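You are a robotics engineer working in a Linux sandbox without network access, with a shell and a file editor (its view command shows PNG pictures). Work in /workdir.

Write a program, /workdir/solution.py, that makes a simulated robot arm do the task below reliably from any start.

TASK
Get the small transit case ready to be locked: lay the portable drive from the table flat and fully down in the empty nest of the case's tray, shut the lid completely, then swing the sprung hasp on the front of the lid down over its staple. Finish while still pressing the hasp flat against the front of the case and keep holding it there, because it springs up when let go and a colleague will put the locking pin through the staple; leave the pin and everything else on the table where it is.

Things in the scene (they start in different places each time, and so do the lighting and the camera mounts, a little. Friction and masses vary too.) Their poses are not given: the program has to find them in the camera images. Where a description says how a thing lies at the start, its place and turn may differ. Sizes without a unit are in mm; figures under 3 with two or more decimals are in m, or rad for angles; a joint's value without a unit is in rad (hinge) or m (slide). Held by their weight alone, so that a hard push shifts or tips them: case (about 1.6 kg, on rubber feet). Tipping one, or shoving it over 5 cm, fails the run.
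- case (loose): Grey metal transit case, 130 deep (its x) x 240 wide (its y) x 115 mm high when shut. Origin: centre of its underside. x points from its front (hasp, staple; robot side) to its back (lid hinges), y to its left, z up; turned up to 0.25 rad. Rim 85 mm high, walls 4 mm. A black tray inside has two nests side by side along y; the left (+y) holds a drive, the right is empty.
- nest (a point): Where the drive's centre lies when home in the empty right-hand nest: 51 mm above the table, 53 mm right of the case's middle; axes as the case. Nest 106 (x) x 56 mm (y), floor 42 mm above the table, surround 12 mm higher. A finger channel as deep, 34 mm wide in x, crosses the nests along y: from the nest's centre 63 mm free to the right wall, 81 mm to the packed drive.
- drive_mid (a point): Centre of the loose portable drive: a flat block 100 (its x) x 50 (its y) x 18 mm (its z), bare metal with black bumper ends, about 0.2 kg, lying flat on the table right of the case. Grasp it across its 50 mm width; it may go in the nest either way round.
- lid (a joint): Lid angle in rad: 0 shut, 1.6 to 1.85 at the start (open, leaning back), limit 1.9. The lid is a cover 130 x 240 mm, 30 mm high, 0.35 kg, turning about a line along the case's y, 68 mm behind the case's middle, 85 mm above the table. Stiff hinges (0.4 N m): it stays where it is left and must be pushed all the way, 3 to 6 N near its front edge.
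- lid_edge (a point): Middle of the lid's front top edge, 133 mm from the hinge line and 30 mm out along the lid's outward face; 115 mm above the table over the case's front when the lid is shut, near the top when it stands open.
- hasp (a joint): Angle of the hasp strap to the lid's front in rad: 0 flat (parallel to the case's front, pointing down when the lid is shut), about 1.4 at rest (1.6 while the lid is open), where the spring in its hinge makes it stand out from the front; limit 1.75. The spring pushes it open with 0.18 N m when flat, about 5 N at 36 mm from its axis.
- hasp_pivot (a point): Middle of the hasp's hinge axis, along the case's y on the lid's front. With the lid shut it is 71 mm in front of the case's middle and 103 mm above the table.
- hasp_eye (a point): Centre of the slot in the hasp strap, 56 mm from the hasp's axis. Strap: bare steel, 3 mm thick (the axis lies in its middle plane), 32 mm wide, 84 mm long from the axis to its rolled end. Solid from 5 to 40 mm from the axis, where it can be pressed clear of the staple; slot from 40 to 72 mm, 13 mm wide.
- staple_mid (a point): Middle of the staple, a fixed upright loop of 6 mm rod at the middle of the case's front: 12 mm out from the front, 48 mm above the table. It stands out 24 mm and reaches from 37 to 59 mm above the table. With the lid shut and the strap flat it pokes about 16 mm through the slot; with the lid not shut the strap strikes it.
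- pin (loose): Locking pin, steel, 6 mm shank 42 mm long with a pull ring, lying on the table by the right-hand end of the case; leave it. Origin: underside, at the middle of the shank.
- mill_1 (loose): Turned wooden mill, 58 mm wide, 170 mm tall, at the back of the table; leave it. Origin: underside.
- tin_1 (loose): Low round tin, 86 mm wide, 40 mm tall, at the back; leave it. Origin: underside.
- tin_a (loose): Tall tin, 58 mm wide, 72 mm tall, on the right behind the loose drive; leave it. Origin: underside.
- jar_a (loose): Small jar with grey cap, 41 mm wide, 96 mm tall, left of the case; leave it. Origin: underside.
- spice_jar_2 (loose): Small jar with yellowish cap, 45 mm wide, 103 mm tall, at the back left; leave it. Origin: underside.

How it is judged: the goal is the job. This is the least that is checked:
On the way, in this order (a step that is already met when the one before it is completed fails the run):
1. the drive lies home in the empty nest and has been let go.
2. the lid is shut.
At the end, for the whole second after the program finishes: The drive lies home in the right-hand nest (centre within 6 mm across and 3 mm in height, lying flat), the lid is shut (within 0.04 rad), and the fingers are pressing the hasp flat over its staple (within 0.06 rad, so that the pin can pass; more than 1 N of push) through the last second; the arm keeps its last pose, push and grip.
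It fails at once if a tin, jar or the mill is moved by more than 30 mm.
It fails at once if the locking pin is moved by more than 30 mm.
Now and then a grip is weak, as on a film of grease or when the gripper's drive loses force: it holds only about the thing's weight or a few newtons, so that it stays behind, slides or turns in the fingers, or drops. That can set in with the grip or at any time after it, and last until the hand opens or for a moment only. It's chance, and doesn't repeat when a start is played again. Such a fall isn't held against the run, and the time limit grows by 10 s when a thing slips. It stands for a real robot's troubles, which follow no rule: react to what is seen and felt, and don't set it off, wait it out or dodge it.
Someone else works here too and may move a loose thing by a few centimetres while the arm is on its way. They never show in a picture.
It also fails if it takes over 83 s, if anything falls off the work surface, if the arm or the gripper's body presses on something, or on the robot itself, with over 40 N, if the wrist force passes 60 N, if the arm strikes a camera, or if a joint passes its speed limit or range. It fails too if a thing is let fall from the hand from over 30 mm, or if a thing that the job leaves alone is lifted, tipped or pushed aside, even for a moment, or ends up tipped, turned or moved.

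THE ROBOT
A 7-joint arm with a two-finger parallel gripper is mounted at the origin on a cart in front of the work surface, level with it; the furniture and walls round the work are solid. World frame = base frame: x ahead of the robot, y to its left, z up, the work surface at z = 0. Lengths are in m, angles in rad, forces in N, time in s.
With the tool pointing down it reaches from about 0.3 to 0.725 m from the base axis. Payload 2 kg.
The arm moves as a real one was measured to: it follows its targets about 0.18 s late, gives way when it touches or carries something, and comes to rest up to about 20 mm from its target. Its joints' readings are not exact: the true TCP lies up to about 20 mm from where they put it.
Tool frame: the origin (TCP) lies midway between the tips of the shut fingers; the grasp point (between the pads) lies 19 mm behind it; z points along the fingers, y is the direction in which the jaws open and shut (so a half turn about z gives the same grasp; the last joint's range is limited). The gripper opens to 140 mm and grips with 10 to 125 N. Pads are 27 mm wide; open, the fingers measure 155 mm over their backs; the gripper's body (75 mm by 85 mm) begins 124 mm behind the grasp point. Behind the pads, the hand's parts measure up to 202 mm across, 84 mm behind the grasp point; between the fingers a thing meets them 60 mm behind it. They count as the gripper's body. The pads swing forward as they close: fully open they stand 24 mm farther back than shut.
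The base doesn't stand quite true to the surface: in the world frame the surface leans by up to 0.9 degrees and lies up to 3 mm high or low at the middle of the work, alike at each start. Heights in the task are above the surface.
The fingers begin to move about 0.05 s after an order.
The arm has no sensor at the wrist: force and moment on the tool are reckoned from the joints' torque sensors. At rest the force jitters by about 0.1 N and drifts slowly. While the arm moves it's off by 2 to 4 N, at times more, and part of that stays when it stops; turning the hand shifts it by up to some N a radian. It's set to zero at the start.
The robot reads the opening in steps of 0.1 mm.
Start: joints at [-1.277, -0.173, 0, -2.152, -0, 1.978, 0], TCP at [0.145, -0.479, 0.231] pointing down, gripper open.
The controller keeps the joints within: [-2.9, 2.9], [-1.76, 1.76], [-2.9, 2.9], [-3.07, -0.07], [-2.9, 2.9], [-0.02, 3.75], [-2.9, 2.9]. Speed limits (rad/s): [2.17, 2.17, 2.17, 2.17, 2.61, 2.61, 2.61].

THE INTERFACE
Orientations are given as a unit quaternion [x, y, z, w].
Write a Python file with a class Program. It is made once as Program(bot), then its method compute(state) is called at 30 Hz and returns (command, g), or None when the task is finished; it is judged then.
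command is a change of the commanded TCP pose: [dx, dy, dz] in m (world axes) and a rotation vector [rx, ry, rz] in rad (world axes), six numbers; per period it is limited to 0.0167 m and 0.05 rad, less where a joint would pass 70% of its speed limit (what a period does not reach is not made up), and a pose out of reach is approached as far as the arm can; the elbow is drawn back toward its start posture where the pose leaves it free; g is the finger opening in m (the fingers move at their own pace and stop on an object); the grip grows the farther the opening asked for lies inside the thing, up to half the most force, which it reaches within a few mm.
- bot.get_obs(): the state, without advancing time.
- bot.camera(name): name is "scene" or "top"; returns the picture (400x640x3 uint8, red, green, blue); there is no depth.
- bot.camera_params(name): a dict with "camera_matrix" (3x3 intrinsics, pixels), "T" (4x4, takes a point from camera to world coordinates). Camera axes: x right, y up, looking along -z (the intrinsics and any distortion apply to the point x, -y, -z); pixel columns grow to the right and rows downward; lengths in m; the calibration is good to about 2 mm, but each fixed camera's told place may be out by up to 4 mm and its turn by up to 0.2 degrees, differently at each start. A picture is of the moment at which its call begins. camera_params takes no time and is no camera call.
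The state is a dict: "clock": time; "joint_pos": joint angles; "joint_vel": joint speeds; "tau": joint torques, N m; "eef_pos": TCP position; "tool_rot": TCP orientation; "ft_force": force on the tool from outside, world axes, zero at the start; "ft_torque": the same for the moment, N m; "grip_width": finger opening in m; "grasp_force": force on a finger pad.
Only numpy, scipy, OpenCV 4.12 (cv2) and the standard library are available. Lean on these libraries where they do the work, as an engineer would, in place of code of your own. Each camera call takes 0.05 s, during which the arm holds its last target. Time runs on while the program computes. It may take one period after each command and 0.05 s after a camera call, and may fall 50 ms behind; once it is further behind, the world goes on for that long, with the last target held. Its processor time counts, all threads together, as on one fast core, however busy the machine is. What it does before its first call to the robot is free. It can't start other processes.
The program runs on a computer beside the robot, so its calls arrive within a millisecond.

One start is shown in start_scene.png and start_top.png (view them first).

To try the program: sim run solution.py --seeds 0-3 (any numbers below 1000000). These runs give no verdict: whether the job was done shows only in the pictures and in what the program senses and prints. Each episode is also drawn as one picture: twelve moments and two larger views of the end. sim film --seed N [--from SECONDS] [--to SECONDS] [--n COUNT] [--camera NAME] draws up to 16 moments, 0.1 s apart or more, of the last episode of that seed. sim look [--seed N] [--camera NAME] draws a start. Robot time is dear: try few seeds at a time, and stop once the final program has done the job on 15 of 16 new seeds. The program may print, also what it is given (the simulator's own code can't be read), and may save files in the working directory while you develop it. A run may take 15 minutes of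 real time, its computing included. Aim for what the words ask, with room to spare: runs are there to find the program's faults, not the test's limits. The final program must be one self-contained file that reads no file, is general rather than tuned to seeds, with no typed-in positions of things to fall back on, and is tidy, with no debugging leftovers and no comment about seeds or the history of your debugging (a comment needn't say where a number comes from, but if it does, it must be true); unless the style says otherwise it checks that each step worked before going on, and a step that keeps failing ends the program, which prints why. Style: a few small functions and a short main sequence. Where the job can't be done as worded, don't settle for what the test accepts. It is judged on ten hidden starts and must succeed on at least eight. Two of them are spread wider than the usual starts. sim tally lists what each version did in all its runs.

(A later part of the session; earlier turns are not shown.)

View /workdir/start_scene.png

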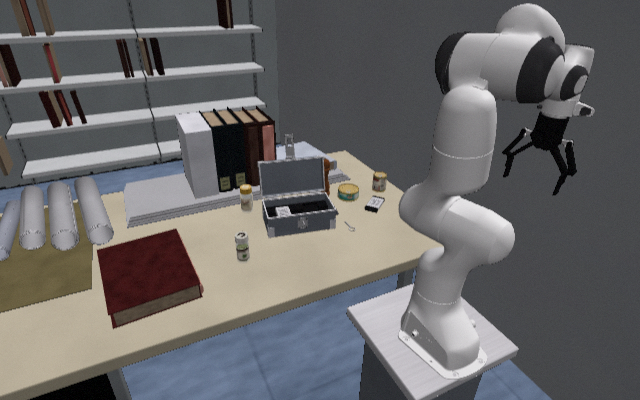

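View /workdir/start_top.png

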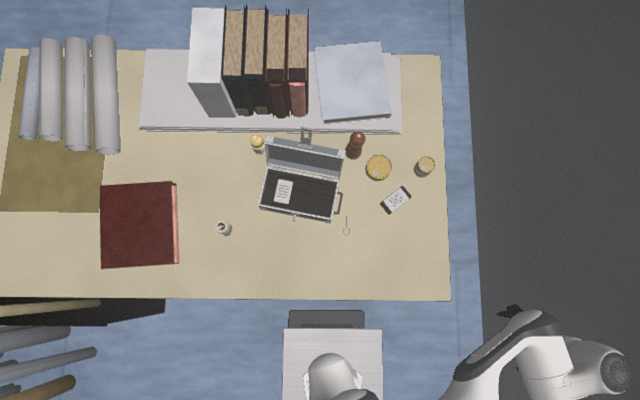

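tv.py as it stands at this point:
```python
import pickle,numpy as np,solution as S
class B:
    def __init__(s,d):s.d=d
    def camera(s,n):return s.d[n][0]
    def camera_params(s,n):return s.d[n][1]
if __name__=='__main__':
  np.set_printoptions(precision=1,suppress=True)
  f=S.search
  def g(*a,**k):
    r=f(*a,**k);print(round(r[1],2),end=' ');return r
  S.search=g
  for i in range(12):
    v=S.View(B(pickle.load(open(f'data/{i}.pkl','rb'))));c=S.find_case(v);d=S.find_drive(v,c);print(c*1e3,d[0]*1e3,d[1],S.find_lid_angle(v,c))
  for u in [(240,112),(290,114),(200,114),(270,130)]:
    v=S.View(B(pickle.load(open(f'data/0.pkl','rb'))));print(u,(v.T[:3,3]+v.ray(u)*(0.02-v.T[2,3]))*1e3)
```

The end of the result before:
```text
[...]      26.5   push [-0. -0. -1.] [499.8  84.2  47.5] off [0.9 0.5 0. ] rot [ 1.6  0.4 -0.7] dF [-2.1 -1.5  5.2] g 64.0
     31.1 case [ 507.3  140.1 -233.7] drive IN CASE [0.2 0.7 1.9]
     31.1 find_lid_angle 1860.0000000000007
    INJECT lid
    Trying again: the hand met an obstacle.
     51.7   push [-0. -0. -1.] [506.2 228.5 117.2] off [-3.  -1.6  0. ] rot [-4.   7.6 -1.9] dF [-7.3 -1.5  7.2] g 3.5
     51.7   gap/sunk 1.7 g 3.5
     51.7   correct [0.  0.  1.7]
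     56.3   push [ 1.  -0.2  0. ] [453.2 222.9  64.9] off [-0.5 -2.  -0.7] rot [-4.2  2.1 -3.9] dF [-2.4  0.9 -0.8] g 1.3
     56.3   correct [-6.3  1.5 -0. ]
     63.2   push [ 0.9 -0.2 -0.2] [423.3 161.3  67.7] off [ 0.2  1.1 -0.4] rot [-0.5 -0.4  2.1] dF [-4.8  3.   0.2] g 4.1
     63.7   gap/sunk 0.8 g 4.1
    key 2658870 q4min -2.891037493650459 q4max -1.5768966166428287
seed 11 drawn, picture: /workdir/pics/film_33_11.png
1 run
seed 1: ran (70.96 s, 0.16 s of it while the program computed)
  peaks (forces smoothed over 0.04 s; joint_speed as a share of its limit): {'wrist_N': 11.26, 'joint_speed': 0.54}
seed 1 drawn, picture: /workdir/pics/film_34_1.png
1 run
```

```bash
cd /workdir; python3 - <<'E'
import pickle,numpy as np,solution as S
from tv import B
np.set_printoptions(precision=1,suppress=True,linewidth=160)
log,pics=pickle.load(open('data/run_2883056.pkl','rb'));c=S.find_case(S.View(B(pics[0][2])))
p=[p for n,o,p in pics if n=='look'][-1];v=S.View(B(p),S.YELLOWNESS);sr=S.search
def s2(*a):
    r=sr(*a);print(r[1]);return r
S.search=s2;print((S.find_shut_case(v,c+[.02,.03,0])-c)*1e3,[n for n,o,p in pics],log[-1]['grasp_force'],S.relative(np.r_[log[-1]['pos'][:2],0],c)*1e3)
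E
sim tally | tail -5; cat solution.py
```

View /workdir/pics/film_34_1.png

```text
0.9299972057342529
[ 3.2 -0.4  2. ] ['start', 'look', 'pick_drive', 'feel_for_nest', 'seat_drive', 'look', 'shut_lid', 'look', 'press_hasp', 'end'] 4.031274378285161 [ -81.9   -1.6 -222.5]
version 8, dev.py: 3 runs, on seeds 8-10; peak wrist force 13 N, highest fall 24 mm, largest shift of a thing to be left alone 0 mm
version 9, dev2.py: 1 runs, on seeds 11; peak wrist force 1 N, highest fall 0 mm, largest shift of a thing to be left alone 0 mm
version 10, dev.py: 3 runs, on seeds 1,4,11; peak wrist force 36 N, highest fall 7 mm, largest shift of a thing to be left alone 1 mm
version 11, dev.py: 2 runs, on seeds 1,11; peak wrist force 18 N, highest fall 0 mm, largest shift of a thing to be left alone 0 mm
The program as it stands hasn't run.
"""Lay the drive in the case's empty nest, shut the lid and hold the hasp flat.

The top camera finds the case, the drive and the fingers. The last millimetres are found by
touch. Lengths are in m. Steps are generators that yield one command per control period.
"""
from collections import deque
from contextlib import suppress

import cv2
import numpy as np
from scipy.ndimage import map_coordinates
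from scipy.optimize import minimize
from scipy.spatial.transform import Rotation

DT = 1 / 30
X, Y, Z = np.eye(3)
BLUE, YELLOWNESS = np.float32([[0, 0, 1], [1, 0, -1]])  # weights of red, green and blue

# The case, in its own frame.
FRONT, SIDE, INSIDE_X, INSIDE_Y, RIM = -0.065, 0.120, 0.061, 0.116, 0.085
NEST_Y, NEST_FLOOR, SURROUND = -0.053, 0.042, 0.054
HINGE_X, LID_LENGTH, LID_HEIGHT = 0.068, 0.133, 0.030
HASP_PIVOT, STRAP_HALF = np.array([-0.071, 0, 0.103]), 0.0015
# The drive and the fingers.
DRIVE_X, DRIVE_Y, DRIVE_HEIGHT, BRIGHT_X = 0.050, 0.025, 0.018, 0.040
PAD_HALF, PAD_THICK = 0.0135, 0.0075
GRIP_HEIGHT = 0.006  # of the fingertips above the held drive's underside
SQUEEZE = 0.040      # opening asked for to hold the drive
# Where the held drive's middle waits in front of the case and goes in, in the case's frame.
STAND_OFF, ENTRY_Y, CARRY_HEIGHT = FRONT - DRIVE_X - 0.024, NEST_Y - 0.011, 0.055
# The arm: modified DH rows (a, d, twist in quarter turns), and most of each joint's friction lag in rad.
LINKS = [(0, 0.333, 0), (0, 0, -1), (0, 0.316, 1), (0.0825, 0, 1), (-0.0825, 0.384, -1), (0, 0, 1), (0.088, 0, 1)]
DEAD_BAND = np.array([0.002, 0.009, 0.002, 0.0075, 0.009, 0.021, 0.016])
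YAW_TRIM = 0.011     # the hand really heads this far left of its reading


class Setback(Exception):
    """A step did not work."""


class WeakGrip(Setback):
    """The drive is still between the fingers, but they have lost their force."""


def require(condition, complaint):
    if not condition:
        raise Setback(complaint)


def persist(step, recover, tries, trouble_kind=Setback):
    """Do a step, recovering and trying again when it fails."""
    for tries_left in reversed(range(tries)):
        try:
            return (yield from step())
        except trouble_kind as trouble:
            require(tries_left, f"after {tries} tries, {trouble}")
            print(f"Trying again: {trouble}.")
        yield from recover()


def turn(yaw):
    return Rotation.from_euler("z", yaw)


def world(pose, points):
    """World coordinates of points given in the frame pose = (x, y, yaw)."""
    return np.asarray(points) @ turn(pose[2]).as_matrix().T + [pose[0], pose[1], 0]


def relative(pose, frame):
    """A drive's pose in another frame; either way round counts the same."""
    x, y, _ = turn(-frame[2]).apply([*(pose - frame)[:2], 0])
    return np.array([x, y, (pose[2] - frame[2] + np.pi / 2) % np.pi - np.pi / 2])


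def pointing(yaw, tilt=0.0):
    """Tool pointing down, its tips swung forward by tilt, its jaws square to the heading yaw."""
    return Rotation.from_euler("ZYX", [yaw, -tilt, np.pi])


def setback_of_pads(opening):
    """How far the fingertips stand behind the TCP: they swing on 100 mm links."""
    return 0.1 * (np.cos(0.05) - np.sqrt(1 - (opening / 0.2 - 0.05) ** 2))


def on_lid(angle, along, out, y):
    """Case-frame point `along` the lid from its hinge and `out` from its lower edge."""
    c, s = np.cos(angle), np.sin(angle)
    return np.stack(np.broadcast_arrays(HINGE_X - along * c + out * s, y, RIM + along * s + out * c), -1)


# ---------------------------------------------------------------- seeing

class View:
    """A picture from the top camera, in one colour. Blue sets bare metal off from the yellowish table."""

    def __init__(self, bot, colour=BLUE):
        self.image = bot.camera("top") @ colour
        params = bot.camera_params("top")
        self.K, self.T = params["camera_matrix"], params["T"]

    def project(self, points):
        q = ((points - self.T[:3, 3]) @ self.T[:3, :3] * [1, -1, -1]) @ self.K.T
        return q[..., :2] / q[..., 2:]

    def sample(self, points):
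        u = self.project(points)
        return map_coordinates(self.image, [u[..., 1], u[..., 0]], order=1, mode="nearest")

    def ray(self, pixel):
        """Line of sight through a pixel, scaled to rise by one."""
        d = self.T[:3, :3] @ (np.linalg.solve(self.K, [*pixel, 1]) * [1, -1, -1])
        return d / d[2]


def grid(xs, ys, z):
    return np.stack(np.broadcast_arrays(xs[:, None], ys[None], z), -1)


def search(view, pattern, half, z, frame, xs, ys, yaws, step=0.004):
    """Best match of pattern(x, y) in a plan view at height z. Returns (pose, correlation)."""
    n = np.int32(np.array(half) / step)
    area = grid(np.arange(xs[0] - half[0], xs[1] + half[0], step),
                np.arange(ys[0] - half[1], ys[1] + half[1], step), z)
    area = world(frame, area)
    plan = view.sample(area)
    patch = step * grid(np.arange(-n[0], n[0] + 1), np.arange(-n[1], n[1] + 1), 0)
    found = []
    for yaw in yaws:
        q = world((0, 0, -yaw), patch)
        template = pattern(q[..., 0], q[..., 1]).astype(np.float32)
        _, score, _, (j, i) = cv2.minMaxLoc(cv2.matchTemplate(plan, template, cv2.TM_CCOEFF_NORMED))
        found.append((np.array([*area[i + n[0], j + n[1], :2], frame[2] + yaw]), score))
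    return max(found, key=lambda f: f[1])


def outline(hx, hy, z, y=0.0, x=0.0):
    """Pairs of points just inside and just outside a level rectangle: shape (2, n, 3)."""
    t, one = np.linspace(-0.8, 0.8, 20), np.ones(20)
    return np.array([np.vstack([np.c_[x + a, y + b, z * one] for s in (1, -1)
                                for a, b in ((s * (hx + d) * one, t * hy), (t * hx, s * (hy + d) * one))])
                     for d in (-0.0025, 0.0025)])


def refine(view, pairs, pose):
    """The nearby pose at which each pair's first point is brightest against its second."""
    def cost(p):
        bright, dark = view.sample(world(p, pairs))
        return np.mean(dark - bright)
    simplex = np.vstack([pose, pose + np.diag([0.002, 0.002, 0.02])])
    return minimize(cost, pose, method="Nelder-Mead", options=dict(initial_simplex=simplex, xatol=1e-4, fatol=1)).x


def find_case(view):
    """Pose of the open case, from its black inside and the packed drive."""
    def pattern(x, y):
        return (abs(x) > INSIDE_X) | (abs(y) > INSIDE_Y) | (abs(x) < BRIGHT_X) & (abs(y + NEST_Y) < DRIVE_Y)
    pose, score = search(view, pattern, (0.08, 0.135), RIM, (0, 0, 0), (0.35, 0.75), (-0.2, 0.35),
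                         np.arange(-0.5, 0.51, 0.05))
    require(score > 0.55, "the open case is not to be seen")
    packed = outline(BRIGHT_X, DRIVE_Y, NEST_FLOOR + DRIVE_HEIGHT, -NEST_Y)
    return refine(view, np.hstack([outline(INSIDE_X, INSIDE_Y, RIM)[::-1], packed]), pose)


def find_shut_case(view, near):
    """Pose of the shut case, from its grey silhouette, which at half height looks a little oversize."""
    hx, hy, z = 0.01 - FRONT, SIDE + 0.005, (RIM + LID_HEIGHT) / 2
    pose, score = search(view, lambda x, y: (abs(x) > hx) | (abs(y) > hy), (0.1, 0.15), z, near,
                         (-0.06, 0.06), (-0.06, 0.06), np.arange(-0.3, 0.31, 0.05))
    require(score > 0.55, "the shut case is not to be seen")
    return refine(view, outline(hx, hy, z)[::-1], pose)


def find_drive(view, case):
    """Pose of the loose drive and whether it is in the case."""
    def on_black(x, y):
        return (abs(x) < BRIGHT_X) & (abs(y) < DRIVE_Y)

    def on_table(x, y):
        return np.where((abs(x) < DRIVE_X) & (abs(y) < DRIVE_Y), 1.2 * (abs(x) < BRIGHT_X), 1)
    yaws, top = np.arange(-np.pi / 2, np.pi / 2, 0.1), NEST_FLOOR + DRIVE_HEIGHT
    pose, score = search(view, on_black, (0.048, 0.036), top, case, (-0.03, 0.03), (-0.09, 0.005), yaws)
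    if score > 0.55:
        return refine(view, outline(BRIGHT_X, DRIVE_Y, top), pose), True
    pose, score = search(view, on_table, (0.06, 0.06), DRIVE_HEIGHT, (0, 0, 0), (0.26, 0.72), (-0.42, 0.25), yaws)
    require(score > 0.6, "the drive is not to be seen")
    bumper = (DRIVE_X - BRIGHT_X) / 2
    ends = [outline(bumper, DRIVE_Y, DRIVE_HEIGHT, x=s * (BRIGHT_X + bumper))[::-1] for s in (1, -1)]
    return refine(view, np.hstack(ends), pose), False


def find_lid_angle(view, case):
    """Angle of the open lid, from the bright trim along its front edge."""
    angles, ys = np.arange(0.9, 1.95, 0.01), np.linspace(-0.11, 0.11, 40)
    trim, inside = (view.sample(world(case, on_lid(angles[:, None], along, 0, ys))) for along in (0.131, 0.124))
    return angles[np.mean(trim - inside, axis=1).argmax()]


def find_finger(view, empty, arm, side, reach=12, zoom=5):
    """How far one black finger is seen from where the arm believes it is, and how badly it fits.

    `empty` is a view of the same place without the hand.
    """
    def corners(length):
        return arm.pos + arm.rot.apply([[x, side * (arm.opening / 2 + back * (PAD_THICK + 0.1 * z)),
                                         -setback_of_pads(arm.opening) - z]
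                                        for x in (-PAD_HALF, PAD_HALF) for z in (0, length) for back in (0, 1)])
    tip = view.project(corners(0.025))
    low, high = np.int32(tip.min(0)) - 3, np.int32(tip.max(0)) + 5

    def silhouette(length):
        hull = cv2.convexHull(np.int32((view.project(corners(length)) - low + 0.5) * zoom))
        return cv2.fillConvexPoly(np.zeros((high - low)[::-1] * zoom, np.float32), hull, 1)
    cover = np.clip((empty.image - view.image) / np.maximum(empty.image - 25, 30), 0, 1)
    cover = cv2.resize(cover[low[1] - reach:high[1] + reach, low[0] - reach:high[0] + reach], None, fx=zoom, fy=zoom)
    mask = cv2.dilate(silhouette(0.025), np.ones((4 * zoom + 1,) * 2))
    misfit, _, place, _ = cv2.minMaxLoc(cv2.matchTemplate(cover, silhouette(0.055), cv2.TM_SQDIFF, mask=mask))
    pixel = tip.mean(0)
    shift = (view.ray(pixel + np.array(place) / zoom - reach) - view.ray(pixel)) * (arm.pos[2] - view.T[2, 3])
    return shift, misfit / mask.sum()


def find_hand(view, empty, arm):
    """The hand's level shift from its believed place. A half-hidden finger counts for little."""
    shifts, misfits = zip(*(find_finger(view, empty, arm, side) for side in (1, -1)))
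    require(min(misfits) < 0.15, "the fingers are not to be seen")
    return np.average(shifts, axis=0, weights=np.power(misfits, -3))


# ---------------------------------------------------------------- moving

def jacobian(joints, tcp):
    frame, origin, columns = np.eye(3), np.zeros(3), []
    for (a, d, twist), q in zip(LINKS, joints):
        c, s = np.cos(q), np.sin(q)
        level = 1 - abs(twist)
        origin = origin + a * frame[:, 0]
        frame = frame @ [[1, 0, 0], [0, level, -twist], [0, twist, level]] @ [[c, -s, 0], [s, c, 0], [0, 0, 1]]
        origin = origin + d * frame[:, 2]
        columns.append([*np.cross(frame[:, 2], tcp - origin), *frame[:, 2]])
    return np.transpose(columns)


class Arm:
    """Leads the TCP along a reference in the camera's frame, making up for sag and stiction."""

    def __init__(self, state):
        self.state = state
        self.bias = np.zeros(3)  # true less read position; it turns with the arm about the base
        self.ref, self.ref_rot = self.pos, self.rot
        self.trail = deque([(self.ref, self.ref_rot)] * 8, maxlen=8)  # as long as the arm's lag
        self.slack = np.zeros(7)  # side of its dead band each joint is led on, -1 to 1
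        self.boost, self.owed = np.zeros(6), np.zeros(6)
        self.free_force = state["ft_force"]  # the force reading when last touching nothing
        self.grip = self.opening
        self.holding = False

    @property
    def bearing(self):
        return turn(np.arctan2(self.state["eef_pos"][1], self.state["eef_pos"][0]))

    @property
    def pos(self):
        return self.state["eef_pos"] + self.bearing.apply(self.bias)

    @property
    def rot(self):
        return turn(YAW_TRIM) * Rotation.from_quat(self.state["tool_rot"])

    @property
    def opening(self):
        return self.state["grip_width"]

    def restart(self, ref):
        self.ref = ref
        self.trail.extend([(ref, self.ref_rot)] * self.trail.maxlen)

    def ease_off(self, overrun):
        self.owed[:3] -= overrun
        self.restart(self.ref - overrun)

    def correct(self, shift):
        """Learn that the tool is really shifted from where it was believed to be."""
        self.bias += self.bearing.inv().apply(shift)
        self.restart(self.ref + shift)

    def step(self, ref, rot=None, pushing=np.zeros(3)):
        """One period. Errors along `pushing` are left alone, so that the arm gives way there."""
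        if self.holding and self.opening < SQUEEZE + 0.003:
            self.holding = False
            raise Setback("the drive slipped out of the fingers")
        rot = self.ref_rot if rot is None else rot
        due, due_rot = self.trail[0]
        error = due - self.pos
        error -= pushing * (pushing @ error)
        twist = (due_rot * self.rot.inv()).as_rotvec()
        error = np.r_[error, twist]
        gain = 1 / (1 + (np.linalg.norm(ref - due) / 0.025) ** 2)
        change = np.r_[ref - self.ref, (rot * self.ref_rot.inv()).as_rotvec()] + gain * np.repeat([0.06, 0.025], 3) * error
        J = jacobian(self.state["joint_pos"], self.state["eef_pos"])
        inverse = np.linalg.pinv(J)
        slack = np.clip(self.slack + np.clip(inverse @ change / 0.001, -0.5, 0.5), -1, 1)
        boost = 0.75 * gain * error
        self.owed += change + J @ (DEAD_BAND * (slack - self.slack)) + boost - self.boost
        command = self.owed / max(1, abs(inverse @ self.owed).max() / 0.046, np.linalg.norm(self.owed[:3]) / 0.016,
                                  np.linalg.norm(self.owed[3:]) / 0.049)
        self.owed -= command
        self.ref, self.ref_rot, self.slack, self.boost = ref, rot, slack, boost
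        self.trail.append((ref, rot))
        yield command, self.grip

    def wait(self, seconds):
        for _ in range(round(seconds / DT)):
            yield from self.step(self.ref)

    def follow(self, path, seconds, gently=False):
        """Run smoothly through path(0..1) -> (position, rotation); if `gently`, stop at an obstacle."""
< truncated lines 325-329 >
...e["ft_force"] - self.free_force) > 14:
                self.ease_off(self.ref - self.pos)
                raise Setback("the hand met an obstacle")
        if not gently:
            self.free_force = self.state["ft_force"]

    def move(self, goal, rot=None, speed=0.25, gently=False):
        start, start_rot = self.ref, self.ref_rot
        rot = start_rot if rot is None else rot
        spin = (rot * start_rot.inv()).as_rotvec()
        wrist_way = goal - start - 0.5 * (rot.apply(Z) - start_rot.apply(Z))
        way = max(np.linalg.norm(goal - start), np.linalg.norm(wrist_way))
        seconds = max(way / speed, np.linalg.norm(spin) / 0.7, 2.5 * np.sqrt(way))
        yield from self.follow(lambda u: (start + u * (goal - start), Rotation.from_rotvec(u * spin) * start_rot),
                               seconds, gently)

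    def settle(self, within=0.0012, seconds=1.5):
        calm = 0
        for _ in range(round(seconds / DT)):
            yield from self.step(self.ref)
            twist = (self.ref_rot * self.rot.inv()).as_rotvec()
            calm = calm + 1 if abs(self.ref - self.pos).max() < within and abs(twist[2]) < 6 * within else 0
            if calm == 5:
                return

    def push(self, direction, reach, speed=0.016, firmness=2.5):
        """Creep on until the arm stalls and the force rises by `firmness`. Returns where, or None."""
        places, forces, free = [], [], None
        for _ in range(int((reach + 0.015) / speed / DT)):
            yield from self.step(self.ref + speed * DT * direction, pushing=direction)
            places.append(self.pos @ direction)
            forces.append(-self.state["ft_force"] @ direction)
            if len(places) < 8:
                continue
            stalled = abs(places[-1] - places[-4]) < 0.6 * speed * DT
            if free is None or not stalled:
                free = np.median(forces[-10:-3])
            if stalled and forces[-1] > free + firmness or forces[-1] > np.median(forces[:8]) + firmness + 7:
                return self.pos
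        return None

    def touch(self, direction, reach, what, **how):
        """Feel for a surface and ease off. Returns where the TCP was stopped."""
        place = yield from self.push(direction, reach, **how)
        self.ease_off(direction * ((self.ref - self.pos) @ direction))
        require(place is not None, f"{what} was not felt where it should be")
        return place

    def set_grip(self, opening):
        self.holding = False
        for self.grip in np.linspace(self.opening, opening, int(abs(opening - self.opening) / 0.003) + 2):
            yield from self.step(self.ref)
        yield from self.wait(0.25)


# ---------------------------------------------------------------- the steps

def hand_in(arm, case):
    """Where the TCP is being led, in the case's frame."""
    return np.array([*relative(np.array([*arm.ref[:2], 0]), case)[:2], arm.ref[2]])


def lookouts(drive):
    """Two places where the arm hides nothing that matters: close beside the drive, and well aside."""
    x = 0.44
    gap = np.interp(drive[0] - x, [0.03, 0.11], [0.13, 0.05])
    return np.array([x, min(drive[1] - gap, -0.26), 0.115]), np.array([x, min(drive[1] - 0.13, -0.34), 0.13])


def tool_for_corner(case, corner, tilt, side):
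    """Tool pose that puts the fingertips' far (side 1) or near (-1) corner on a case-frame point."""
    return world(case, corner - side * PAD_HALF * np.array([np.cos(tilt), 0, np.sin(tilt)])), pointing(case[2], tilt)


def grip_drive(arm, place):
    """Close on the drive, with the fingertips ending up at `place`."""
    yield from arm.move(place - setback_of_pads(2 * DRIVE_Y) * Z)
    yield from arm.settle(0.0015, 1.0)
    yield from arm.set_grip(SQUEEZE)
    require(SQUEEZE + 0.003 < arm.opening < 2 * DRIVE_Y + 0.002, "the drive is not between the fingers")
    arm.holding = True


def set_down(arm):
    """Lower the held drive onto the table below and let go."""
    yield from arm.move(np.array([*arm.ref[:2], min(arm.ref[2], 0.03)]), speed=0.1, gently=True)
    yield from arm.touch(-Z, 0.035, "the table", speed=0.025)
    yield from arm.set_grip(0.07)


def regrip(arm):
    yield from set_down(arm)
    yield from grip_drive(arm, np.array([*arm.ref[:2], GRIP_HEIGHT]))


def pick_drive(arm, view, drive, in_case):
    """Straddle the drive, feel for what it lies on, and grip it across its middle."""
    opening, floor = (0.072, SURROUND) if in_case else (0.08, 0.0)
    behind = setback_of_pads(opening)
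    drive = relative(drive, np.zeros(3))
    sight = view.ray(view.project(arm.pos))
    arm.grip = opening
    yield from arm.move(world(drive, [0, 0, 0.13]), pointing(drive[2]))
    yield from arm.settle(0.005)
    yield from arm.move(world(drive, [0, 0, floor + 0.035 - behind]), speed=0.1, gently=True)
    place = yield from arm.touch(-Z, 0.055, "the surface beside the drive", speed=0.02)
    height = place[2] + behind
    if in_case:
        floor = min(NEST_FLOOR, SURROUND, key=lambda z: abs(z - height))
    require(abs(height - floor) < 0.022, "the fingers came down on something")
    arm.correct((floor - height) * sight)

    tips = max(floor + 0.002, SURROUND - 0.004) if in_case else GRIP_HEIGHT
    yield from grip_drive(arm, world(drive, [0, 0, tips]))


def carry_to_front(arm, case):
    """Bring the drive low round the case's corner to its front, minding the grip."""
    x, y, _ = hand_in(arm, case)
    in_case = x > FRONT and abs(y) < SIDE
    z = RIM + 0.03 if in_case else CARRY_HEIGHT
    for goal, rot in ((np.array([*arm.ref[:2], z]), None),
                      (world(case, [STAND_OFF, max(y, -0.22), z]), pointing(case[2])),
                      (world(case, [STAND_OFF - 0.005, ENTRY_Y, z]), None),
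                      (world(case, [STAND_OFF, ENTRY_Y, CARRY_HEIGHT]), None)):
        for command in arm.move(goal, rot, speed=0.17, gently=True):
            yield command
            if not in_case and arm.state["grasp_force"] < 25 and arm.opening > 2 * DRIVE_Y - 0.003:
                raise WeakGrip("the grip has gone weak")


def feel_for_nest(arm, case, leeway):
    """Touch the case's front with the drive, then the tray, then the right wall with a finger.

    Returns the TCP's place with the drive square over the nest and level with its surround.
    `leeway` is how far from its usual height the drive may sit in the fingers.
    """
    ahead, left = turn(case[2]).apply([X, Y])
    place = yield from arm.touch(ahead, 0.036, "the case's front")
    x = (place - world(case, [FRONT - DRIVE_X, 0, 0])) @ ahead
    require(abs(x) < 0.014, "the drive is off-centre in the hand, or the case has moved")

    yield from arm.move(world(case, [x + FRONT - DRIVE_X - 0.015, ENTRY_Y, RIM + 0.025]))
    yield from arm.move(world(case, [x, ENTRY_Y, RIM + 0.025]), speed=0.15, gently=True)
    yield from arm.settle(0.003)
    yield from arm.move(world(case, [x, ENTRY_Y, SURROUND + 0.02]), speed=0.04, gently=True)
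    tray = (yield from arm.touch(-Z, 0.03, "the tray"))[2]
    usual = SURROUND + GRIP_HEIGHT - setback_of_pads(2 * DRIVE_Y)
    require(abs(tray - usual) < leeway, "the drive has slid or turned in the fingers, or met something")

    yield from arm.move(world(case, [x, ENTRY_Y - 0.005, tray + 0.012]), speed=0.025)
    place = yield from arm.touch(-left, 0.028, "the case's right wall")
    y = (place - world(case, [0, DRIVE_Y + PAD_THICK - INSIDE_Y, 0])) @ left
    require(abs(y) < 0.014, "the case has moved")
    return world(case, [x, NEST_Y + y, tray])


def seat_drive(arm, case, nest):
    """Lower the drive into the nest, trying round about if it catches, and let go."""
    for offset in turn(case[2]).apply(0.003 * np.array([0 * X, X, -X, Y, -Y])):
        yield from arm.move(nest + offset + 0.012 * Z, speed=0.04)
        yield from arm.settle()
        place = yield from arm.touch(-Z, 0.03, "the nest's floor", speed=0.012)
        if nest[2] - place[2] > GRIP_HEIGHT - 0.0015:
            yield from arm.set_grip(0.068)
            return
    raise Setback("the drive does not go into the nest")


def put_down(arm, case):
    """Lay the held drive on the table in front of the case, to start afresh."""
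    x, y, z = hand_in(arm, case)
    if x > FRONT - DRIVE_X + 0.03 and abs(y) < INSIDE_Y:
        z = RIM + 0.04
        yield from arm.move(world(case, [x, y, z]))
    x = FRONT - DRIVE_X - 0.04
    yield from arm.move(world(case, [x, y, z]))
    yield from set_down(arm)


def shut_lid(arm, case, angle):
    """Hook the shut fingers behind the lid, beside the hasp, draw it over and press it down."""
    y, overlap, above = 0.088, 0.026, 0.26
    far = np.linalg.norm(world(case, on_lid(angle, LID_LENGTH, LID_HEIGHT, y))[:2])
    tilt = np.interp(far, [0.62, 0.82], [0.2, 0.48])  # leaning the fingers out adds reach

    def hook(a):
        slope = min(a, np.pi / 2 - tilt)
        corner = on_lid(a, LID_LENGTH, LID_HEIGHT, y) + overlap * np.array([np.cos(slope), 0, -np.sin(slope)])
        return tool_for_corner(case, corner, tilt, -1)
    start, rot = hook(angle)
    behind = start + turn(case[2]).apply(0.016 * X)
    arm.grip = 0.0
    yield from arm.move(world(case, [-0.05, y, above]), rot)
    yield from arm.move(np.array([*behind[:2], above]), speed=0.2, gently=True)
    yield from arm.move(behind, speed=0.08, gently=True)
    yield from arm.move(start, speed=0.04, gently=True)
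    yield from arm.follow(lambda u: hook(angle + u * (0.18 - angle)), 3.3, gently=True)
    place = yield from arm.touch(-Z, 0.04, "the shut lid", firmness=6.0)
    sunk = hook(0)[0][2] - place[2]
    require(-0.004 < sunk < 0.012, "the lid does not go right down")
    arm.correct(sunk * Z)
    yield from arm.move(arm.ref + 0.03 * Z)


def press_hasp(arm, case):
    """Feel for the case's front, then sweep the strap down with the fingertips and lean on it."""
    tilt, beside, ahead = 0.18, 0.07, turn(case[2]).apply(X)

    def at(*corner):
        return tool_for_corner(case, np.array(corner), tilt, 1)

    def on_strap(a):
        along, out = np.array([[-np.sin(a), 0, -np.cos(a)], [-np.cos(a), 0, np.sin(a)]])
        return at(*HASP_PIVOT + (0.033 - 0.003 * a) * along + STRAP_HALF * out)
    arm.grip = 0.008
    yield from arm.move(*at(FRONT - 0.026, beside, 0.145))
    yield from arm.move(*at(FRONT - 0.022, beside, 0.068), speed=0.08, gently=True)
    yield from arm.wait(0.2)
    place = yield from arm.touch(ahead, 0.036, "the case's front")
    arm.correct(((at(FRONT, beside, 0)[0] - place) @ ahead) * ahead)

    yield from arm.move(*at(FRONT - 0.025, beside, 0.135))
    yield from arm.move(*at(FRONT - 0.033, 0, 0.135))
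    yield from arm.move(*on_strap(1.9))
    yield from arm.settle(0.002)
    yield from arm.follow(lambda u: on_strap(1.9 - 1.6 * u), 2.5, gently=True)
    # Dragging a little downward keeps the lid shut and the case on its feet.
    place = yield from arm.push(np.cos(0.25) * ahead - np.sin(0.25) * Z, 0.03, speed=0.01, firmness=1.5)
    require(place is not None, "the hasp did not come up against the case")
    for _ in range(15):
        yield np.zeros(6), arm.grip
    gap = (on_strap(0)[0] - arm.pos) @ ahead
    require(-0.004 < gap < 0.002, "the hasp does not lie flat")
    require(arm.state["grasp_force"] > 2, "the hasp is not being pressed")


# ---------------------------------------------------------------- the job

class Program:
    def __init__(self, bot):
        self.bot, self.arm = bot, Arm(bot.get_obs())
        self.first_view = self.view = self.case = self.aside = None
        self.steps = self.job()

    def compute(self, state):
        self.arm.state = state
        try:
            return next(self.steps, None)
        except Setback as trouble:
            print(f"Stopped: {trouble}.")
            return None

    def job(self):
        self.first_view = View(self.bot)
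        self.case = find_case(self.first_view)
        drive, _ = find_drive(self.first_view, self.case)
        beside, self.aside = lookouts(drive)
        yield from self.look(beside)
        yield from persist(self.stow_drive, self.recover_drive, 4)
        angle = find_lid_angle(self.view, self.case)
        yield from persist(lambda: shut_lid(self.arm, self.case, angle), self.recover_lid, 2)
        yield from persist(lambda: press_hasp(self.arm, self.case), self.recover_hasp, 2)

    def look(self, lookout):
        """Stand at a lookout with the fingers in view, and take a picture."""
        self.arm.grip = 0.1
        yield from self.arm.move(lookout, pointing(0, 0.55))
        yield from self.arm.wait(0.4)
        self.view = View(self.bot)

    def withdraw(self, height=0.135, x=-0.035):
        """Rise to `height`, draw back to the case's `x` if over it, and look from aside."""
        arm = self.arm
        if arm.ref[2] < height - 0.01:
            yield from arm.move(np.array([*arm.ref[:2], height]), speed=0.15)
            yield from arm.settle(0.015)
        here = hand_in(arm, self.case)
        if here[0] > x and abs(here[1]) < SIDE:
            yield from arm.move(world(self.case, [x, *here[1:]]))
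        yield from self.look(self.aside)

    def drive_is_home(self, within):
        self.case = find_case(self.view)
        x, y, yaw = abs(relative(find_drive(self.view, self.case)[0], self.case) - [0, NEST_Y, 0])
        return max(x + DRIVE_Y * yaw, y + DRIVE_X * yaw) < within

    def stow_drive(self):
        if self.drive_is_home(0.002):  # so near the nest's middle that it cannot rest on an edge
            return
        drive, in_case = find_drive(self.view, self.case)
        self.arm.correct(find_hand(self.view, self.first_view, self.arm))
        yield from pick_drive(self.arm, self.view, drive, in_case)
        if abs(relative(drive, self.case)[1]) > SIDE + 0.1:  # the arm does not hide the case yet
            self.case = find_case(View(self.bot))
        yield from persist(lambda: carry_to_front(self.arm, self.case), lambda: regrip(self.arm), 4, WeakGrip)
        nest = yield from feel_for_nest(self.arm, self.case, 0.016 if in_case else 0.007)
        yield from seat_drive(self.arm, self.case, nest)
        yield from self.withdraw()
        require(self.drive_is_home(0.0048), "the drive is not seen in its nest")

    def recover_drive(self):
        if self.arm.holding:
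            try:
                yield from put_down(self.arm, self.case)
            except Setback as trouble:
                print(f"While putting the drive down: {trouble}.")
                yield from self.arm.set_grip(0.07)
        yield from self.withdraw()

    def recover_lid(self):
        yield from self.withdraw(height=0.28, x=-0.15)
        with suppress(Setback):  # a half-shut lid hides the inside
            self.case = find_case(self.view)

    def recover_hasp(self):
        yield from self.arm.move(self.arm.ref + turn(self.case[2]).apply([-0.025, 0, 0.01]))
        yield from self.withdraw(height=0.16)
        self.case = find_shut_case(View(self.bot, YELLOWNESS), self.case)
```

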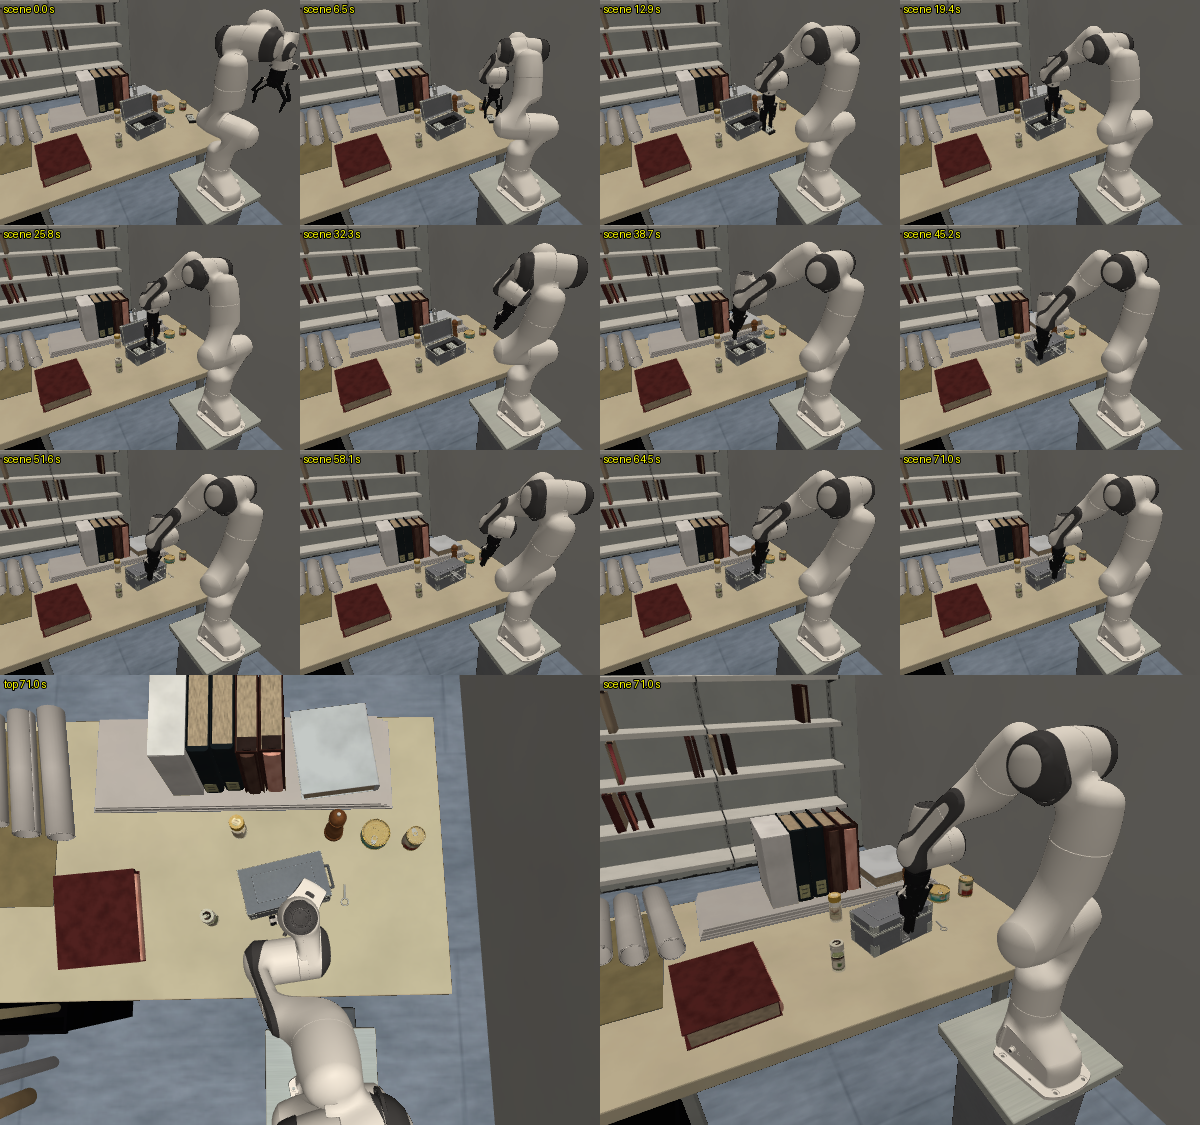

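```bash
cd /workdir; python3 - <<'E'
s=open('solution.py').read()
def rep(a,b):
    global s
    assert a in s,a
    s=s.replace(a,b)
s=s.replace("setback_of_pads","pad_retreat")
rep('''    require(SQUEEZE + 0.003 < arm.opening < 2 * DRIVE_Y + 0.002, "the drive is not between the fingers")
''','''    if not EMPTY_BELOW < arm.opening < 2 * DRIVE_Y + 0.002:
        yield from arm.set_grip(0.07)
        raise Setback("the drive is not square between the fingers")
''')
rep("self.opening < SQUEEZE + 0.003","self.opening < EMPTY_BELOW")
rep("SQUEEZE = 0.040      # opening asked for to hold the drive\n","SQUEEZE = 0.040      # opening asked for to hold the drive\nEMPTY_BELOW = 0.043  # fingers that close farther than this hold nothing\n")
rep('''    return np.array([x, min(drive[1] - gap, -0.26), 0.115]), np.array([x, min(drive[1] - 0.13, -0.34), 0.13])
''','''    return (np.array([x, np.clip(drive[1] - gap, -0.42, -0.26), 0.115]),
            np.array([x, np.clip(drive[1] - 0.13, -0.42, -0.34), 0.13]))
''')
a=s.index("    def step(");b=s.index("    def wait(")
s=s[:a]+'''    def step(self, ref, rot=None, pushing=np.zeros(3)):
        """One period of PI tracking. Errors along `pushing` are left alone, so the arm gives way there."""
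        if self.holding and self.opening < EMPTY_BELOW:
            self.holding = False
            raise Setback("the drive slipped out of the fingers")
        rot = self.ref_rot if rot is None else rot
        due, due_rot = self.trail[0]
        error = np.r_[due - self.pos, (due_rot * self.rot.inv()).as_rotvec()]
        error[:3] -= pushing * (pushing @ error[:3])
        error /= 1 + (np.linalg.norm(ref - due) / 0.025) ** 2  # at speed, the error is mostly lag
        change = np.r_[ref - self.ref, (rot * self.ref_rot.inv()).as_rotvec()] + np.repeat([0.06, 0.025], 3) * error
        self.owed += 0.75 * (error - self.error)
        self.ref, self.ref_rot, self.error = ref, rot, error
        self.trail.append((ref, rot))
        yield self.command_for(change), self.grip

    def command_for(self, change):
        """Lead each reversing joint across its dead band; keep what exceeds the speed limits for later."""
        J = jacobian(self.state["joint_pos"], self.state["eef_pos"])
        inverse = np.linalg.pinv(J)
        slack = np.clip(self.slack + np.clip(inverse @ change / 0.001, -0.5, 0.5), -1, 1)
        self.owed += change + J @ (DEAD_BAND * (slack - self.slack))
        command = self.owed / max(1, abs(inverse @ self.owed).max() / 0.046,
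                                  np.linalg.norm(self.owed[:3]) / 0.016, np.linalg.norm(self.owed[3:]) / 0.049)
        self.owed, self.slack = self.owed - command, slack
        return command

'''+s[b:]
rep("        self.boost, self.owed = np.zeros(6), np.zeros(6)\n","        self.error = np.zeros(6)\n        self.owed = np.zeros(6)  # command not yet sent\n")
rep('''    require(arm.state["grasp_force"] > 2, "the hasp is not being pressed")
''','''    require(arm.state["grasp_force"] > 2, "the hasp is not being pressed")
    print(f"Holding the hasp {gap * 1000:+.1f} mm from flat, with {arm.state['grasp_force']:.1f} N a pad.")
''')
rep('''        return max(x + DRIVE_Y * yaw, y + DRIVE_X * yaw) < within
''','''        off = max(x + DRIVE_Y * yaw, y + DRIVE_X * yaw)
        if off < within:
            print(f"The drive is home, within {off * 1000:.1f} mm of the nest's middle.")
        return off < within
''')
rep('''    def drive_is_home(self, within):
''','''    def drive_is_home(self, within):
        """Whether the last picture shows every edge of the drive that near its place in the nest."""
''')
rep('''    def settle(self, within=0.0012, seconds=1.5):
''','''    def settle(self, within=0.0012, seconds=1.5):
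        """Wait, for `seconds` at most, until the tool stays near its reference."""
''')
rep('''    def follow(self, path, seconds, gently=False):
        """Run smoothly through path(0..1) -> (position, rotation); if `gently`, stop at an obstacle."""''','''    def follow(self, path, seconds, gently=False):
        """Run smoothly along path(u) = (position, rotation), u from 0 to 1; if `gently`, stop at an obstacle."""''')
rep("        return\n        drive, in_case","        return\n        drive, in_case") if False else None
open('solution.py','w').write(s)
E
awk 'length>120' solution.py; wc -l solution.py; sim run solution.py --seeds 100-103
```

```text
653 solution.py
seed 100: ran (73.27 s, 0.15 s of it while the program computed)
  peaks (forces smoothed over 0.04 s; joint_speed as a share of its limit): {'wrist_N': 11.14, 'joint_speed': 0.65}
  printed:
    Trying again: the case's front was not felt where it should be.
    The drive is home, within 1.1 mm of the nest's middle.
    Holding the hasp +0.0 mm from flat, with 4.0 N a pad.
seed 101: ran (54.24 s, 0.07 s of it while the program computed)
  peaks (forces smoothed over 0.04 s; joint_speed as a share of its limit): {'wrist_N': 11.38, 'joint_speed': 0.54}
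  printed:
    The drive is home, within 1.1 mm of the nest's middle.
    Holding the hasp -2.8 mm from flat, with 4.1 N a pad.
seed 102: ran (55.11 s, 0.07 s of it while the program computed)
  peaks (forces smoothed over 0.04 s; joint_speed as a share of its limit): {'wrist_N': 12.73, 'joint_speed': 0.53}; upsets: ['drive was moved 26 mm at 1.3 s']
  printed:
    The drive is home, within 0.7 mm of the nest's middle.
    Holding the hasp -0.3 mm from flat, with 4.4 N a pad.
seed 103: ran (51.78 s, 0.07 s of it while the program computed)
  peaks (forces smoothed over 0.04 s; joint_speed as a share of its limit): {'wrist_N': 12.66, 'joint_speed': 0.58}; upsets: ['drive was moved 18 mm at 1.2 s']
  printed:
    The drive is home, within 1.0 mm of the nest's middle.
    Holding the hasp -1.2 mm from flat, with 4.2 N a pad.
seed 100 drawn, picture: /workdir/pics/film_38_100.png
seed 101 drawn, picture: /workdir/pics/film_38_101.png
seed 102 drawn, picture: /workdir/pics/film_38_102.png
seed 103 drawn, picture: /workdir/pics/film_38_103.png
4 run
```

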